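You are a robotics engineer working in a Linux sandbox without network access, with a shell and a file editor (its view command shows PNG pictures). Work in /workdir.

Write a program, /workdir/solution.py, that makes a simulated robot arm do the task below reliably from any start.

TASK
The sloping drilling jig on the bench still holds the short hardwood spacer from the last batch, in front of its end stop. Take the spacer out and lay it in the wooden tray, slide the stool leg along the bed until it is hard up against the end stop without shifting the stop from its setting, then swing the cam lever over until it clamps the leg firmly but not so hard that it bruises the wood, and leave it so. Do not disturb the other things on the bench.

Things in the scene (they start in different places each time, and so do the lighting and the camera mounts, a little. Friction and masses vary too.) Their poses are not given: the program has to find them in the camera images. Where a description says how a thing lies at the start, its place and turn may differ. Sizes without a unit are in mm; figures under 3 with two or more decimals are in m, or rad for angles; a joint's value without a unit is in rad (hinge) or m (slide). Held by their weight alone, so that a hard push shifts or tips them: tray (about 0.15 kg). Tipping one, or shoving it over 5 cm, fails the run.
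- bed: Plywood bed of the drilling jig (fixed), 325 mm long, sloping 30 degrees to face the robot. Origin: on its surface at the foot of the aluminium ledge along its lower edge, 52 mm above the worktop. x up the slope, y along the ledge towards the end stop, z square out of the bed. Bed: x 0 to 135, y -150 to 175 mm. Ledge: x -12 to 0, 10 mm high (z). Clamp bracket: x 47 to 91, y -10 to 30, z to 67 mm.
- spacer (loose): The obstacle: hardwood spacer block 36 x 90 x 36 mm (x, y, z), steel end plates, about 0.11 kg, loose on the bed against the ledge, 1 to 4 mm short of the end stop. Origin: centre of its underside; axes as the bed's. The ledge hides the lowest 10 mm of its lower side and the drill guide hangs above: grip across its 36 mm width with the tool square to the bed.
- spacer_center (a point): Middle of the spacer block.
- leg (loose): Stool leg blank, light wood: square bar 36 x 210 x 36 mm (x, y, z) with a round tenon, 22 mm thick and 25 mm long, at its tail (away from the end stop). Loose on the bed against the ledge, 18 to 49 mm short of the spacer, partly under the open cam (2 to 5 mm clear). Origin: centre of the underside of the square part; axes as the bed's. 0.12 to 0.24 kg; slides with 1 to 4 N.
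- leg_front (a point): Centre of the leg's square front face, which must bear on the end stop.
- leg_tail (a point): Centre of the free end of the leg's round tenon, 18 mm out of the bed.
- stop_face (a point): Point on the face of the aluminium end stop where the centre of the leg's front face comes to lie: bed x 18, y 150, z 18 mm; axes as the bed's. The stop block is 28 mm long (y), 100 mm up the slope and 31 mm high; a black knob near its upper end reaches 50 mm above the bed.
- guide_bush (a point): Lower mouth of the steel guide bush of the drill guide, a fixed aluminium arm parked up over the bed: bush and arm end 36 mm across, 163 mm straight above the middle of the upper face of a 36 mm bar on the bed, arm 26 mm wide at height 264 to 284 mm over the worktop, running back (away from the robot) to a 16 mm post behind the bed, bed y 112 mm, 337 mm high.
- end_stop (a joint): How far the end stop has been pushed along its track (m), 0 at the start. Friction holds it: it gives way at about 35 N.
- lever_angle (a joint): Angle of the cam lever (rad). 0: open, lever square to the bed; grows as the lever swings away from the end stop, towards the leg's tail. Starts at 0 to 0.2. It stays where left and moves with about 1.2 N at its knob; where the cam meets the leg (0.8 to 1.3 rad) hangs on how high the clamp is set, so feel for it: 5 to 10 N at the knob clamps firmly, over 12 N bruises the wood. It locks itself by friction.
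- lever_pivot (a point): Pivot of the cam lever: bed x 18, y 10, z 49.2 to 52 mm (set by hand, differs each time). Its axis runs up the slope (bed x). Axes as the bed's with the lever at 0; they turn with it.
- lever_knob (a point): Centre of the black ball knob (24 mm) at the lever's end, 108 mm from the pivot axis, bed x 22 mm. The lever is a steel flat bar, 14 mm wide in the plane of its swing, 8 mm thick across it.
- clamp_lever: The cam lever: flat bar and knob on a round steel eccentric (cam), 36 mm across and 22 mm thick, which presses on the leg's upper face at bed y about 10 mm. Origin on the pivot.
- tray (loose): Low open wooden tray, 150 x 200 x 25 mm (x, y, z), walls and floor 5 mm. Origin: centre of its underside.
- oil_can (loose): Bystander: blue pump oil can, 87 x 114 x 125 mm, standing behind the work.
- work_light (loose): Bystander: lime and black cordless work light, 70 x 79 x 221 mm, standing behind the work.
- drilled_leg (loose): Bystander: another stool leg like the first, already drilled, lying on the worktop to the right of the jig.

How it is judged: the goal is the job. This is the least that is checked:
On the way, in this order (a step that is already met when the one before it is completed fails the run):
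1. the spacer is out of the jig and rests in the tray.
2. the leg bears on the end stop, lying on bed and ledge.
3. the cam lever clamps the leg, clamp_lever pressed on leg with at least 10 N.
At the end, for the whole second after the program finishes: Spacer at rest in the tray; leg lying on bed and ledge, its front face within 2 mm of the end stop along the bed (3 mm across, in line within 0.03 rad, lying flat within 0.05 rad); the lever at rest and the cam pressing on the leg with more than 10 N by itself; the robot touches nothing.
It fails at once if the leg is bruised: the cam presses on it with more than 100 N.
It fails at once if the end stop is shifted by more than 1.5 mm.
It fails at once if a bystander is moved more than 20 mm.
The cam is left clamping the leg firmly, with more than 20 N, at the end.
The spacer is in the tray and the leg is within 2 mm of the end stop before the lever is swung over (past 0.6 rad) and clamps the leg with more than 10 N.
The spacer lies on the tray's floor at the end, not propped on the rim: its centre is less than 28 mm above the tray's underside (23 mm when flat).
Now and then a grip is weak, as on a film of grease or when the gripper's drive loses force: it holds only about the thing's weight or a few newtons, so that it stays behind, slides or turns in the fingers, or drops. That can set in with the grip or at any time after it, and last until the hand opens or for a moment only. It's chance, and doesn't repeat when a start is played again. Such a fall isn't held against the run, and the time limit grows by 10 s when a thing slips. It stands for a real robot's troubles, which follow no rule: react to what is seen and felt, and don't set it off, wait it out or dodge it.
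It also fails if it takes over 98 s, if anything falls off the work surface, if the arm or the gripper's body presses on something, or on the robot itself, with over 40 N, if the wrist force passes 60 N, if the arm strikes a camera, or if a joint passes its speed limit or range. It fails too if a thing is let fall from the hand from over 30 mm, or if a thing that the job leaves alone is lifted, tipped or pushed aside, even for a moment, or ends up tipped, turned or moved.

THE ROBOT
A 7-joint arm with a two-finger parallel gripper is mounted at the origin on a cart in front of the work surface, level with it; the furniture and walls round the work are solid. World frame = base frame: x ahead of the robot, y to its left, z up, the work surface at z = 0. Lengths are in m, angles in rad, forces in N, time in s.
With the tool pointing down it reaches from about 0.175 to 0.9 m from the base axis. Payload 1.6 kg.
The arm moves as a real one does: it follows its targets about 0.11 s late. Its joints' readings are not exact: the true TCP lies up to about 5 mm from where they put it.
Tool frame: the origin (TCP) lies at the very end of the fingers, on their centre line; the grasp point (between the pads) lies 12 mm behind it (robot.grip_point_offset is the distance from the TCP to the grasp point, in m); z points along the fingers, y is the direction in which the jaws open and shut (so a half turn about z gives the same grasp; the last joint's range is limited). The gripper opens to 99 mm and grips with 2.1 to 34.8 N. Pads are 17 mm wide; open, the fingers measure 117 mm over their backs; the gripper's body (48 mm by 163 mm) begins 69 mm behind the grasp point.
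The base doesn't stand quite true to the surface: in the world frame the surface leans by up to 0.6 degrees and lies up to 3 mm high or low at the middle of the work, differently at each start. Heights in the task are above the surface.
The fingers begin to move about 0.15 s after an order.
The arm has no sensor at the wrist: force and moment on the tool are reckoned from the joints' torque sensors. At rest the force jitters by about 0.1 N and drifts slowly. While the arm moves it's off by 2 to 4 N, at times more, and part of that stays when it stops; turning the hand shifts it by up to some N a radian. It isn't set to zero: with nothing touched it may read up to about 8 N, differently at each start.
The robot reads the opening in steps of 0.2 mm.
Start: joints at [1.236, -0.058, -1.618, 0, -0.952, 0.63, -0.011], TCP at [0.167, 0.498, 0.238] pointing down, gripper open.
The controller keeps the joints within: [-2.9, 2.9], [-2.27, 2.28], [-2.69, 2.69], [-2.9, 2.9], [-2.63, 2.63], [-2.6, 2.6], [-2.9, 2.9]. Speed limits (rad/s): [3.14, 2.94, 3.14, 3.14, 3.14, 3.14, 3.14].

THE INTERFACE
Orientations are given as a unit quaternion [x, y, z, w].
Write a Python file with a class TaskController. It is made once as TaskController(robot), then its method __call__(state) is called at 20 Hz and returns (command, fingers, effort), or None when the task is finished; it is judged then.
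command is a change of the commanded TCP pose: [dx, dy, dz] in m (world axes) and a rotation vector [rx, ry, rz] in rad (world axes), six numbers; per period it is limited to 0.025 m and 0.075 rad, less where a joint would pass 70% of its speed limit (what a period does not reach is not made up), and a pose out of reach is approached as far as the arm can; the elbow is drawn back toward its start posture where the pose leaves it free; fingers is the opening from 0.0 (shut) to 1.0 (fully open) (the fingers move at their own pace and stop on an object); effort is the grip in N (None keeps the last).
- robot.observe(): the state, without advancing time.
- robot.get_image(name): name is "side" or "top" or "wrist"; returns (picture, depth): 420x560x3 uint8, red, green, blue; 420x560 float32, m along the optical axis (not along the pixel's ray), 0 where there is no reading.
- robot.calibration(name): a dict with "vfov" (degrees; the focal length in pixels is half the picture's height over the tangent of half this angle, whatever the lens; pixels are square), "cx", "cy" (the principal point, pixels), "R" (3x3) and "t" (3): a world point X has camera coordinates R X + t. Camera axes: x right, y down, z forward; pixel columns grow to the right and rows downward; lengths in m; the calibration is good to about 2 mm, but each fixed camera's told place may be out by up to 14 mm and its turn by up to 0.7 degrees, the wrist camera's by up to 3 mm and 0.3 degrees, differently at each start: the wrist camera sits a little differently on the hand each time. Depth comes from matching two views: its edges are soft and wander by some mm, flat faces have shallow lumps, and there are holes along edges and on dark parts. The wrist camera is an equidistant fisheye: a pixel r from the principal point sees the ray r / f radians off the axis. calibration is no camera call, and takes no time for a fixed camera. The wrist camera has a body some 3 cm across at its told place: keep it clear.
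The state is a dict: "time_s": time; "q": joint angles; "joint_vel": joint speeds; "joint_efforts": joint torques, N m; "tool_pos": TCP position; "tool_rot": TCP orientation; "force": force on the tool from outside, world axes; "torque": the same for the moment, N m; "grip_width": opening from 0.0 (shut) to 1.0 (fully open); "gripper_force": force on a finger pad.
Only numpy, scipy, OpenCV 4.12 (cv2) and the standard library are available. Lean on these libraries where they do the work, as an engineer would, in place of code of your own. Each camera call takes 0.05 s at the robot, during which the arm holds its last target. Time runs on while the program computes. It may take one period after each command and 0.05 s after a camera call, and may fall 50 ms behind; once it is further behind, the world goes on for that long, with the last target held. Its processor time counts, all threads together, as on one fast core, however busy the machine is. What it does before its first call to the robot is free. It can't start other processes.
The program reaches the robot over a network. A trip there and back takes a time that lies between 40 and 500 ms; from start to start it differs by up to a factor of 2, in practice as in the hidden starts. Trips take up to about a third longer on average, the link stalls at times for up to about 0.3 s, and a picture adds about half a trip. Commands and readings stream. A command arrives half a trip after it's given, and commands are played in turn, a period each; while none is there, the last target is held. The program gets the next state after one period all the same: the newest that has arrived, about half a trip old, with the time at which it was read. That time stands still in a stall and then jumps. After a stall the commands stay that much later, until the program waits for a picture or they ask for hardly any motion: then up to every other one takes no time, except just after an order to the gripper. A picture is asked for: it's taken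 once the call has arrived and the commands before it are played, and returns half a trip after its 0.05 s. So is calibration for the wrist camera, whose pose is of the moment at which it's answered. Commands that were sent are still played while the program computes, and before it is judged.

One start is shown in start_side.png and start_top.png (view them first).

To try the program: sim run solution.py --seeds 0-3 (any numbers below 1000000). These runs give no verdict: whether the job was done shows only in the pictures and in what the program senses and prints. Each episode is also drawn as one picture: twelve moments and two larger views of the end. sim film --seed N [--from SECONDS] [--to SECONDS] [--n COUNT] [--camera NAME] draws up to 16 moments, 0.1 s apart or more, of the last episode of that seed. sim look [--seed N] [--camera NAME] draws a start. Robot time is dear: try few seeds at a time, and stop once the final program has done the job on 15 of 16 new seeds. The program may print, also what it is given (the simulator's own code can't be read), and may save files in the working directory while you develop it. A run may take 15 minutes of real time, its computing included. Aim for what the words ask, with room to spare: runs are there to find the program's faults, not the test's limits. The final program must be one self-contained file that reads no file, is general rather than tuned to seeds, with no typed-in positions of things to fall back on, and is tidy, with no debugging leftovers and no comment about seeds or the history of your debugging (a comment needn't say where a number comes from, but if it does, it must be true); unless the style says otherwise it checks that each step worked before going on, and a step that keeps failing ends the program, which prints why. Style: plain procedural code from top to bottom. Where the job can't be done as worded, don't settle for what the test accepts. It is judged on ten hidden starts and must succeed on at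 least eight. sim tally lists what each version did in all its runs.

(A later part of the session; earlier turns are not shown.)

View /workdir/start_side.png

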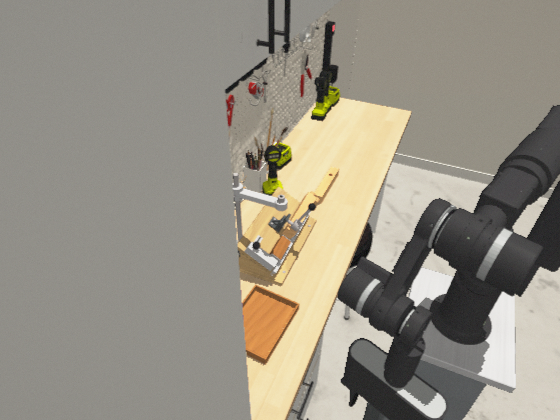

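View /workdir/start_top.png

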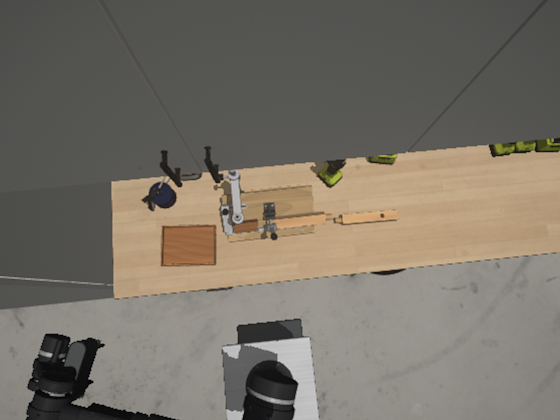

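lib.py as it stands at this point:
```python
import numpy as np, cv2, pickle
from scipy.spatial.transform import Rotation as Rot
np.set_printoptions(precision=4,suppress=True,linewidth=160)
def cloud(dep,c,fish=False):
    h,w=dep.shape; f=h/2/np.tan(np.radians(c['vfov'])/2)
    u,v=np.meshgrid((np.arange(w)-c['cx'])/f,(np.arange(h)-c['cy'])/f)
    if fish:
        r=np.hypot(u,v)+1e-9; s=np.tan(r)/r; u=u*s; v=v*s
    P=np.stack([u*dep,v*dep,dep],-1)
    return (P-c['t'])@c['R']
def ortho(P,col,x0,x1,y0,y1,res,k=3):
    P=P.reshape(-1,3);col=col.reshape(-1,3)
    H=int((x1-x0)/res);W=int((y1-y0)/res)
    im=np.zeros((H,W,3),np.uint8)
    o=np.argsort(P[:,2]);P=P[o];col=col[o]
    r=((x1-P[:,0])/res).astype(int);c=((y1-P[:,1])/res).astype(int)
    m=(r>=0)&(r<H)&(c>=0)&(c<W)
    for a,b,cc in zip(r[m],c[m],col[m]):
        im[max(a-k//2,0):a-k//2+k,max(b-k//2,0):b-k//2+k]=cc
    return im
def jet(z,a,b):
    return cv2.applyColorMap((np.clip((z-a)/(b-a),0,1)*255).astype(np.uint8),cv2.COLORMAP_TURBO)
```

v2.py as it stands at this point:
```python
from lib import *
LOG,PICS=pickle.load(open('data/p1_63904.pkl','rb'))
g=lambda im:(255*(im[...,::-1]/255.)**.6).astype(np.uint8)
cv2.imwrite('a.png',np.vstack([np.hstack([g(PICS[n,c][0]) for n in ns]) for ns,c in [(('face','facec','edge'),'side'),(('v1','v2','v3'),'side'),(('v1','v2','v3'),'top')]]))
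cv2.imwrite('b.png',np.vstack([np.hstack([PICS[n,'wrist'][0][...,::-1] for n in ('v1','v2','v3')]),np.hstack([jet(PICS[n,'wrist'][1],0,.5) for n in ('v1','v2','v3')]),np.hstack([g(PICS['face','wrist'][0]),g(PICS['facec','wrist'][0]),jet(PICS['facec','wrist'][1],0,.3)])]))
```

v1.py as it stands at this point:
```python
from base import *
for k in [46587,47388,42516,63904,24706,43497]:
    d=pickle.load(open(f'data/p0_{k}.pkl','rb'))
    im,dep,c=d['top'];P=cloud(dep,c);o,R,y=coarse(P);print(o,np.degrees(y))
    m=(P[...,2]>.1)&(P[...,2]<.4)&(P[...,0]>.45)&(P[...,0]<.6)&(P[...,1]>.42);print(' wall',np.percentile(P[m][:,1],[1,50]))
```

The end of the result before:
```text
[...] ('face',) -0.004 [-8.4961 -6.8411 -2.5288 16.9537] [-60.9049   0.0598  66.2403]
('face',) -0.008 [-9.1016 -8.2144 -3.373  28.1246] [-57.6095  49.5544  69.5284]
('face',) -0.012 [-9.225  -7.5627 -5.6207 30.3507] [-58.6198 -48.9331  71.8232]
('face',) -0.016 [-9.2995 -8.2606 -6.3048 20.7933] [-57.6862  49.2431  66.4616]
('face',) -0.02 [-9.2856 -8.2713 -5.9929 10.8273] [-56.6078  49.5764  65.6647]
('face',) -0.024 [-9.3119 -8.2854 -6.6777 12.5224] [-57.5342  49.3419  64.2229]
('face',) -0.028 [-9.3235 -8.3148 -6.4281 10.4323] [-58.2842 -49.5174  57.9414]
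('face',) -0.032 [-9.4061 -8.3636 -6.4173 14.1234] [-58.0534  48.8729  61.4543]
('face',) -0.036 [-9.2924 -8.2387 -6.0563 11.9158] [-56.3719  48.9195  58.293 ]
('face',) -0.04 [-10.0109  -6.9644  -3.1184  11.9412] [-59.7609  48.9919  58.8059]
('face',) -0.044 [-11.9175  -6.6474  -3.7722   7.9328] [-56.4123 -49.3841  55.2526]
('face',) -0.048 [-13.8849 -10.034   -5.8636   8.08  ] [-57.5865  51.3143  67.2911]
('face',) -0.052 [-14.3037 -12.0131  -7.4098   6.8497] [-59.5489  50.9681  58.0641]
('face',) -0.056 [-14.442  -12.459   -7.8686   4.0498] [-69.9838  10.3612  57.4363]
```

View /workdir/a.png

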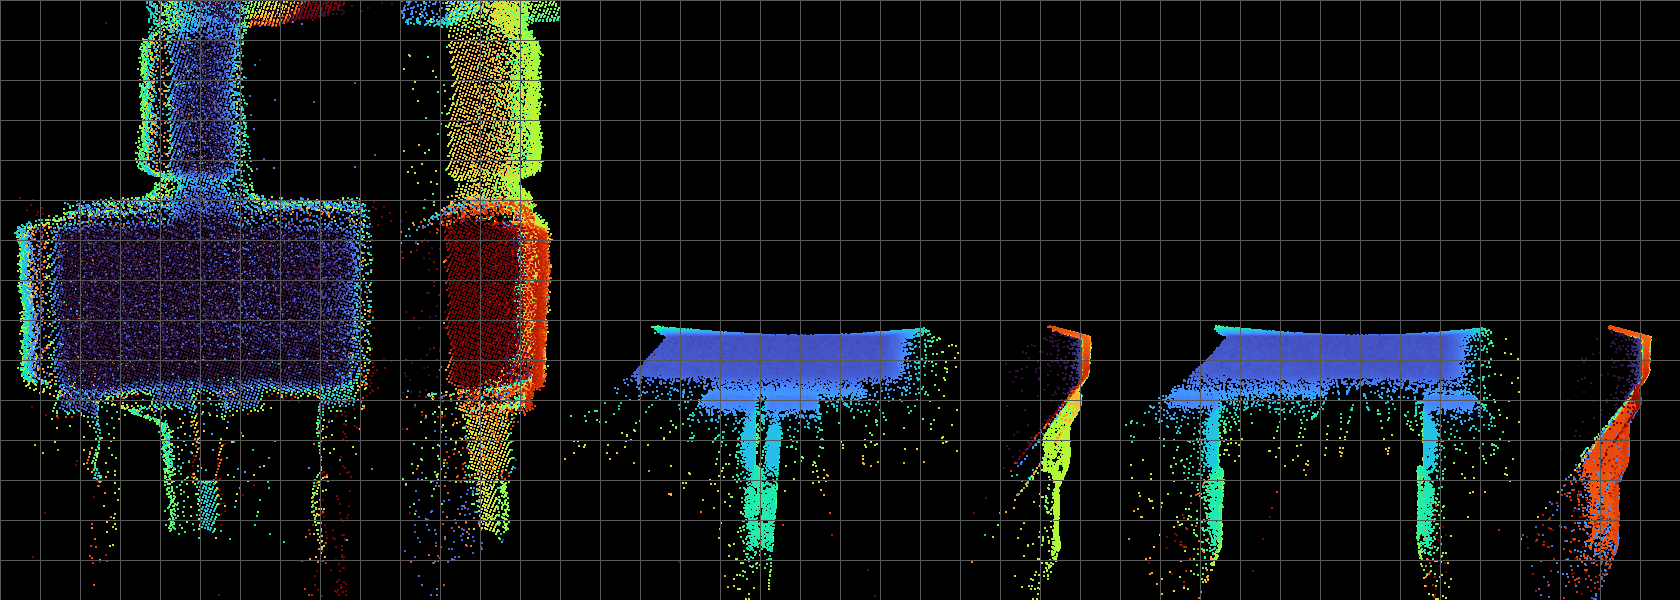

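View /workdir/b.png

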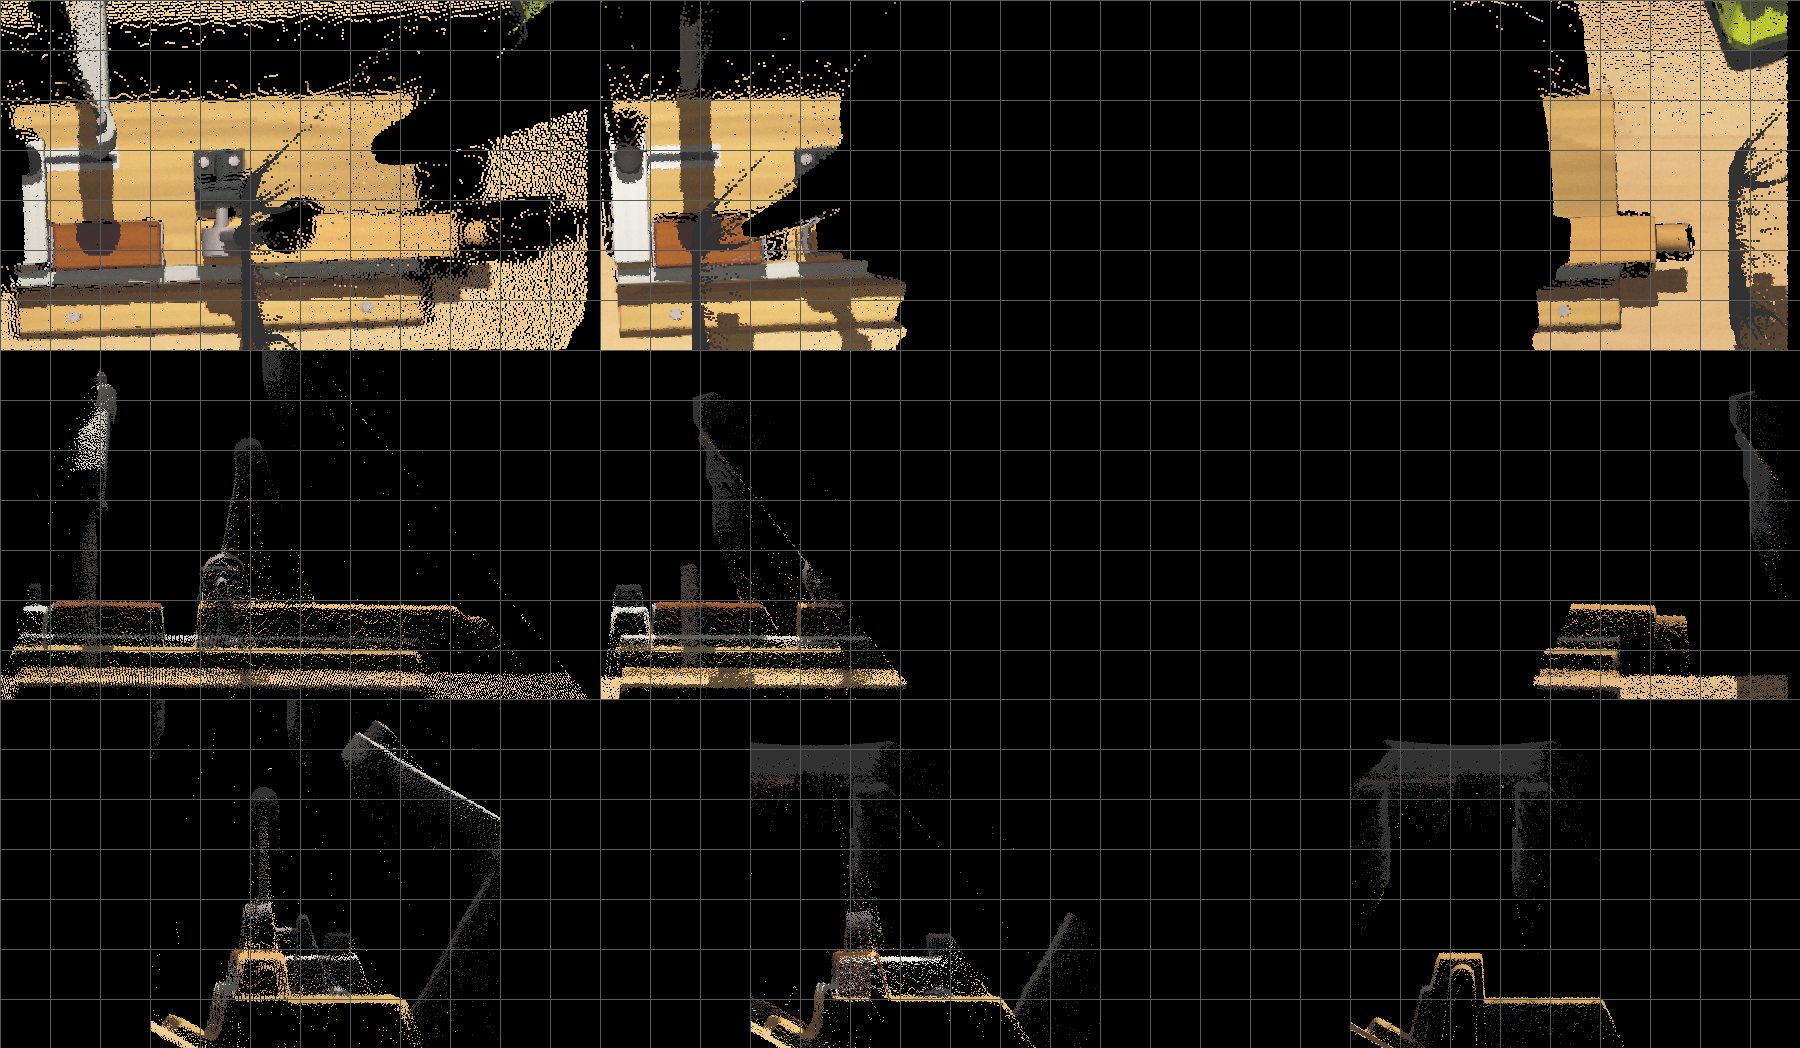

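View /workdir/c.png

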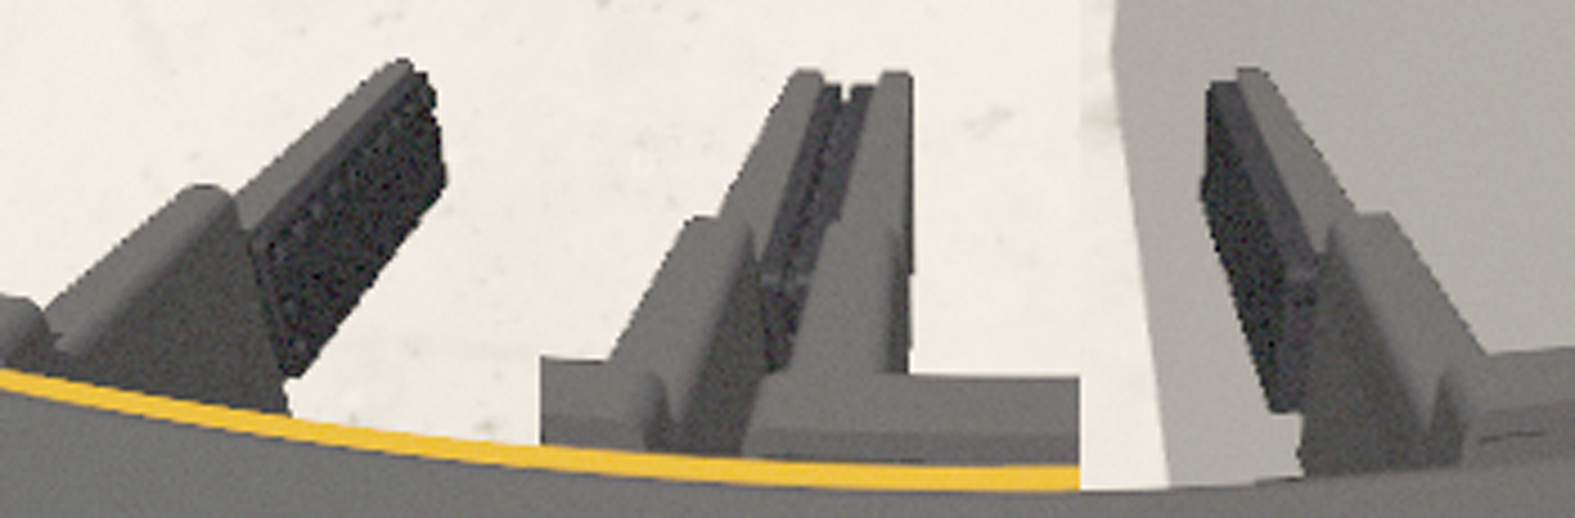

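```bash
cd /workdir; cat >> lib.py <<'E'
AX,OFF,_=pickle.load(open('/workdir/data/kin.pkl','rb'))
def fk(q):
    R=np.eye(3);p=OFF[0].copy();ps=[];zs=[]
    for j in range(7):
        ps.append(p.copy());zs.append(R@AX[j]);R=R@Rot.from_rotvec(q[j]*AX[j]).as_matrix();p=p+R@OFF[j+1]
    ps=np.array(ps);zs=np.array(zs)
    return p,R,np.vstack([np.cross(zs,p-ps).T,zs.T]),ps
def plot(panels,fn,W=1600,H=220):
    ims=[];cols=[(0,0,220),(0,150,0),(220,0,0),(0,160,200),(180,0,180),(160,160,0),(0,0,0)]
    for name,x,Y in panels:
        x=np.array(x);Y=np.array(Y).reshape(len(x),-1);im=np.full((H,W,3),255,np.uint8)
        lo,hi=np.nanmin(Y),np.nanmax(Y)+1e-9
        fx=lambda v:50+(v-x.min())/(np.ptp(x)+1e-12)*(W-60);fy=lambda v:H-18-(v-lo)/(hi-lo)*(H-30)
        def ticks(a,b,n):
            s=10**np.floor(np.log10((b-a)/n));s*=[k for k in (1,2,5,10) if (b-a)/(s*k)<=n][0];return np.arange(np.ceil(a/s)*s,b,s)
        for t in ticks(lo,hi,9): cv2.line(im,(50,int(fy(t))),(W,int(fy(t))),(215,)*3);cv2.putText(im,'%.4g'%round(t,6),(2,int(fy(t))+4),0,.4,(0,0,0))
        for t in ticks(x.min(),x.max(),30): cv2.line(im,(int(fx(t)),0),(int(fx(t)),H-15),(215,)*3);cv2.putText(im,'%.4g'%t,(int(fx(t))-8,H-3),0,.4,(0,0,0))
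        for j in range(Y.shape[1]): cv2.polylines(im,[np.c_[fx(x),fy(Y[:,j])].astype(np.int32)],False,cols[j%7],1,cv2.LINE_AA)
        cv2.putText(im,name,(60,14),0,.5,(0,0,0));ims.append(im)
    cv2.imwrite(fn,np.vstack(ims))
E
cat > v3.py <<'E'
from lib import *
LOG,PICS=pickle.load(open('data/p1_63904.pkl','rb'))
g=lambda k:np.array([l[k] for l in LOG])
t=g('time_s');tau=np.array([fk(l['q'])[2].T@np.r_[l['force'],l['torque']] for l in LOG])
plot([('F',t,g('force')),('M',t,g('torque'))]+[('tau%d, vel'%(j+1),t,np.c_[tau[:,j]-tau[0,j],np.tanh(g('joint_vel')[:,j]*5)*.5]) for j in range(7)],'a.png',H=150)
for k in [46587,47388,42516,63904,24706,43497]:
    d=pickle.load(open(f'data/p0_{k}.pkl','rb'));s=d['state']
    im,dep,c=d['wrist'];X=(cloud(dep,c,True)[dep>0]-s['tool_pos'])@Rot.from_quat(s['tool_rot']).as_matrix()*1e3
    x,y,z=X.T
    b=(abs(x+24)<6)&(abs(y)<40)&(z<-90)
    f=(z>-38)&(z<-8)&(abs(x)<5)
    print(k,'body',np.median(x[b]),'pads',np.median(y[f&(abs(y-50)<8)]),np.median(y[f&(abs(y+50)<8)]),(f&(abs(y-50)<8)).sum(),(f&(abs(y+50)<8)).sum(),'bodyend',np.percentile(z[(abs(x-np.median(x[b]))<.7)&(abs(y)<40)&(z<-60)],99.5))
Q0=np.array([1.236,-0.058,-1.618,0,-0.952,0.63,-0.011])
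def go(q,p,R,n=40):
    p0,R0,_,_=fk(q);rv=Rot.from_matrix(R@R0.T).as_rotvec()
    for i in range(1,n+10):
        s=min(i/n,1);pp,RR,J,_=fk(q)
        e=np.r_[p0+s*(p-p0)-pp,Rot.from_matrix(Rot.from_rotvec(s*rv).as_matrix()@R0@RR.T).as_rotvec()]
        Ji=np.linalg.pinv(J);q=q+Ji@e+(np.eye(7)-Ji@J)@(Q0-q)*.2
    return q
SQ=np.array([[0,-1,0],[-1,0,0],[0,0,-1.]])
rx=lambda a:Rot.from_rotvec([a,0,0]).as_matrix()
o,R=PICS['jig']
q=go(Q0,o+R@[-.02,-.02,.21],R@SQ);print(q);q=go(q,o+R@[-.05,.1,.09],R@SQ);print(q);print(go(q,o+R@[0,-.25,.09],R@SQ))
for o,yaw in [([.47,-.06,.052],-.2),([.47,-.06,.052],.2),([.47,.06,.052],.2),([.62,0,.052],0)]:
    R=Rot.from_euler('ZY',[yaw,-np.pi/6]).as_matrix();q=Q0;print(o,yaw)
    for nm,p,a in [('view',[-.02,0,.21],.3),('grip',[.018,.102,.017],.3),('tail',[.018,-.25,.01],0),('tail',[.018,-.25,.01],.3),('end',[.018,-.094,.01],0),('end',[.018,-.094,.01],.3)]+[('lev',np.array([.022,.01,.05])+rx(a)@[0,.021,.093],a) for a in (0,.4,.7,.9,1.1,1.3,1.45)]:
        q=go(q,o+R@p,R@rx(a)@SQ);print('  ',nm,a,q,fk(q)[3][[4,5]].ravel())
E
python3 v3.py
```

View /workdir/a.png

```text
46587 body -21.913672505371515 pads 47.997069513571866 -50.15210509463337 489 255 bodyend -91.05370158082009
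47388 body -22.001971020284493 pads 51.590603495443425 -47.64923086554314 447 174 bodyend -90.4682999543663
42516 body -20.839508616099483 pads 49.18086634930846 -49.96279397698514 538 240 bodyend -89.34113470359472
63904 body -23.379396588327943 pads 49.5787146252817 -49.67387380139564 456 203 bodyend -91.1656918089515
24706 body -23.779970013856556 pads 49.52627958610465 -49.28272283898105 525 201 bodyend -87.82018614302244
43497 body -24.899684879069667 pads 49.170621302006126 -50.48330243858455 420 219 bodyend -88.32630520998596
[-0.1022 -1.0547 -2.3469  0.0593 -1.1704  0.1587 -1.685 ]
[ 0.5139 -0.7179 -2.4405 -0.2951 -1.0499 -0.0789 -0.9582]
[-0.766  -0.4692 -2.2982  0.4399 -0.5526  0.4176 -2.5383]
[0.47, -0.06, 0.052] -0.2
   view 0.3 [-0.7452 -1.236  -2.493   0.5241 -0.9772  0.6064 -2.1088] [ 0.0848 -0.0628  0.5407  0.194  -0.092   0.472 ]
   grip 0.3 [-0.1478 -0.5477 -2.4878  0.427  -0.4554  0.2553 -1.856 ] [ 0.2471 -0.0255  0.4169  0.3407 -0.0174  0.3236]
   tail 0 [-0.851  -0.3305 -2.3281  0.4522 -0.433   0.3332 -2.4906] [ 0.2118 -0.2245  0.4253  0.2864 -0.2763  0.3292]
   tail 0.3 [-1.039  -0.0951 -2.1489  0.6779 -0.5429  0.536  -2.818 ] [ 0.2023 -0.3211  0.4192  0.2755 -0.3649  0.318 ]
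   end 0 [-0.4326 -0.5223 -2.4326  0.1743 -0.6066  0.1204 -1.9039] [ 0.2417 -0.0995  0.4352  0.3166 -0.1224  0.3286]
   end 0.3 [-0.7208 -0.4083 -2.4174  0.6606 -0.4305  0.5054 -2.5213] [ 0.2178 -0.176   0.4099  0.3062 -0.2113  0.318 ]
   lev 0 [ 0.0795 -0.8002 -2.3176 -0.1537 -1.0661  0.0561 -1.2601] [0.207  0.0275 0.5554 0.2783 0.0129 0.4449]
   lev 0.4 [-0.6882 -0.8902 -2.4775  0.6143 -0.6617  0.6696 -2.2489] [ 0.1521 -0.1103  0.4967  0.2603 -0.1413  0.4271]
   lev 0.7 [-0.949  -0.4956 -2.3472  0.8221 -0.7013  0.8384 -2.6511] [ 0.1713 -0.2188  0.4647  0.2676 -0.2488  0.3791]
   lev 0.9 [-1.0317 -0.1812 -2.1979  0.8653 -0.8035  0.8687 -2.824 ] [ 0.1931 -0.2997  0.4301  0.2823 -0.3108  0.333 ]
   lev 1.1 [-1.0625  0.1138 -2.0354  0.8827 -0.8892  0.9121 -2.9364] [ 0.2204 -0.3712  0.3797  0.3045 -0.3623  0.2779]
   lev 1.3 [-1.0609  0.3829 -1.8671  0.8952 -0.9603  0.9736 -3.0074] [ 0.2532 -0.4284  0.3179  0.3331 -0.4011  0.216 ]
   lev 1.45 [-1.0451  0.569  -1.7393  0.9078 -1.0068  1.0306 -3.0416] [ 0.2809 -0.4604  0.2666  0.3581 -0.421   0.1667]
[0.47, -0.06, 0.052] 0.2
   view 0.3 [-0.935  -0.8028 -2.3175  0.596  -0.8944  0.7891 -2.7349] [ 0.1326 -0.1605  0.5542  0.2295 -0.1978  0.4722]
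   grip 0.3 [-0.3455 -0.5352 -2.4846  0.6383 -0.4857  0.5114 -2.4993] [ 0.2394 -0.074   0.4148  0.3357 -0.0717  0.3241]
   tail 0 [-0.7975  0.0268 -2.0029  0.5694 -0.5163  0.377  -2.8825] [ 0.3074 -0.2987  0.4309  0.3857 -0.3315  0.3294]
   tail 0.3 [-0.8949  0.2719 -1.742   0.6311 -0.6862  0.564  -2.9892] [ 0.3335 -0.3976  0.4243  0.4098 -0.4169  0.3179]
   end 0 [-0.5588 -0.3311 -2.326   0.4932 -0.4611  0.3524 -2.6121] [ 0.2677 -0.1541  0.4263  0.3544 -0.1781  0.3292]
   end 0.3 [-0.7293 -0.0711 -2.1205  0.6662 -0.5996  0.5328 -2.885 ] [ 0.2977 -0.2506  0.4218  0.3787 -0.2638  0.318 ]
   lev 0 [-0.3848 -0.9301 -2.4157  0.2981 -0.845   0.3772 -2.196 ] [ 0.1684 -0.0563  0.5336  0.267  -0.0674  0.4461]
   lev 0.4 [-0.7842 -0.4889 -2.2283  0.644  -0.771   0.7342 -2.7415] [ 0.2146 -0.1978  0.5172  0.3095 -0.2172  0.4271]
   lev 0.7 [-0.8809 -0.0641 -1.9729  0.7044 -0.8959  0.8223 -2.9188] [ 0.2748 -0.3148  0.4821  0.3576 -0.3131  0.3789]
   lev 0.9 [-0.8975  0.1966 -1.7957  0.7228 -0.966   0.8955 -2.9784] [ 0.3188 -0.381   0.4396  0.3951 -0.3643  0.3328]
   lev 1.1 [-0.8922  0.4381 -1.6193  0.7412 -1.0219  0.9859 -3.0102] [ 0.3641 -0.433   0.3852  0.4354 -0.4029  0.2778]
   lev 1.3 [-0.8724  0.6631 -1.4456  0.7669 -1.0672  1.0898 -3.0221] [ 0.4094 -0.4695  0.3219  0.4767 -0.4275  0.216 ]
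   lev 1.45 [-0.8506  0.8225 -1.3183  0.7939 -1.0959  1.1742 -3.0203] [ 0.4422 -0.4862  0.2703  0.5075 -0.4361  0.1667]
[0.47, 0.06, 0.052] 0.2
   view 0.3 [-0.6118 -1.0978 -2.4492  0.5838 -0.942   0.6974 -2.3771] [ 0.1179 -0.0688  0.5437  0.2289 -0.0772  0.4722]
   grip 0.3 [ 0.0281 -0.562  -2.5005  0.5408 -0.4592  0.3509 -2.1237] [0.2436 0.0182 0.4146 0.3349 0.0488 0.3239]
   tail 0 [-0.5886 -0.1842 -2.2057  0.5154 -0.4671  0.336  -2.6625] [ 0.3011 -0.1875  0.4285  0.3854 -0.211   0.3293]
   tail 0.3 [-0.7398  0.0579 -1.99    0.6644 -0.6223  0.5169 -2.8922] [ 0.3296 -0.2853  0.4227  0.4097 -0.2967  0.318 ]
   end 0 [-0.2433 -0.467  -2.4113  0.3227 -0.5177  0.2251 -2.2024] [ 0.2676 -0.055   0.4294  0.3536 -0.0574  0.3289]
   end 0.3 [-0.4875 -0.2698 -2.3031  0.6785 -0.5161  0.494  -2.6818] [ 0.2898 -0.1406  0.4163  0.3784 -0.1434  0.318 ]
   lev 0 [ 0.1545 -0.8669 -2.3541  0.0252 -1.0113  0.1201 -1.6209] [0.1874 0.0403 0.5513 0.2658 0.0528 0.4454]
   lev 0.4 [-0.4957 -0.7352 -2.3891  0.647  -0.7166  0.6836 -2.4598] [ 0.2028 -0.0966  0.506   0.309  -0.0968  0.4272]
   lev 0.7 [-0.687  -0.3087 -2.1986  0.7809 -0.8124  0.7955 -2.7702] [ 0.2657 -0.2029  0.474   0.3573 -0.1929  0.379 ]
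   lev 0.9 [-0.7373 -0.0194 -2.0395  0.8105 -0.8945  0.8463 -2.8908] [ 0.3141 -0.2694  0.4346  0.395  -0.2442  0.3329]
   lev 1.1 [-0.7506  0.2492 -1.8732  0.8276 -0.9629  0.9122 -2.966 ] [ 0.3637 -0.3232  0.3816  0.4353 -0.2829  0.2779]
   lev 1.3 [-0.7403  0.4967 -1.7042  0.8455 -1.0208  0.993  -3.0107] [ 0.413  -0.3614  0.3187  0.4767 -0.3075  0.216 ]
   lev 1.45 [-0.7215  0.6699 -1.5774  0.8639 -1.0589  1.0621 -3.0296] [ 0.4489 -0.3791  0.2672  0.5075 -0.3161  0.1667]
[0.62, 0, 0.052] 0
   view 0.3 [-0.3758 -0.5938 -2.2156  0.5077 -0.6988  0.4847 -2.1418] [ 0.2511 -0.0869  0.5527  0.356  -0.0862  0.472 ]
   grip 0.3 [-0.049  -0.0369 -2.0834  0.5465 -0.4595  0.2003 -2.0637] [ 0.4021 -0.0084  0.4238  0.4852  0.0159  0.3238]
   tail 0 [-0.5369  0.1162 -1.905   0.4074 -0.4936  0.208  -2.3652] [ 0.4032 -0.227   0.4325  0.4829 -0.2482  0.329 ]
   tail 0.3 [-0.6967  0.2792 -1.7445  0.6747 -0.5931  0.4297 -2.6823] [ 0.4057 -0.3244  0.4194  0.4898 -0.3371  0.318 ]
   end 0 [-0.2316 -0.0193 -2.0372  0.1986 -0.5184  0.1027 -1.9345] [ 0.4061 -0.0845  0.4367  0.4821 -0.0917  0.3286]
   end 0.3 [-0.4506  0.0817 -1.9755  0.6764 -0.5164  0.3427 -2.4963] [ 0.4031 -0.1822  0.4182  0.4895 -0.1808  0.318 ]
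   lev 0 [ 0.0694 -0.3541 -2.0707 -0.0442 -0.761   0.1418 -1.4833] [0.3363 0.0344 0.5492 0.4181 0.0335 0.4452]
   lev 0.4 [-0.3987 -0.2828 -2.0922  0.6478 -0.6125  0.4871 -2.3119] [ 0.3304 -0.1267  0.5131  0.4308 -0.1214  0.4271]
   lev 0.7 [-0.6062 -0.006  -1.9447  0.8649 -0.7186  0.6621 -2.6259] [ 0.3631 -0.2373  0.4694  0.4591 -0.2252  0.3791]
   lev 0.9 [-0.6836  0.2186 -1.8014  0.9334 -0.8087  0.7568 -2.7435] [ 0.3942 -0.3057  0.4259  0.4858 -0.283   0.3331]
   lev 1.1 [-0.7231  0.4493 -1.638   0.98   -0.8871  0.8556 -2.8133] [ 0.4296 -0.3631  0.3709  0.5176 -0.329   0.2781]
   lev 1.3 [-0.7348  0.677  -1.4614  1.0245 -0.9498  0.9642 -2.8475] [ 0.4675 -0.406   0.3067  0.5533 -0.3614  0.2163]
   lev 1.45 [-0.7296  0.8435 -1.3236  1.0644 -0.9856  1.0539 -2.8536] [ 0.4965 -0.4275  0.2541  0.5818 -0.376   0.167 ]
```

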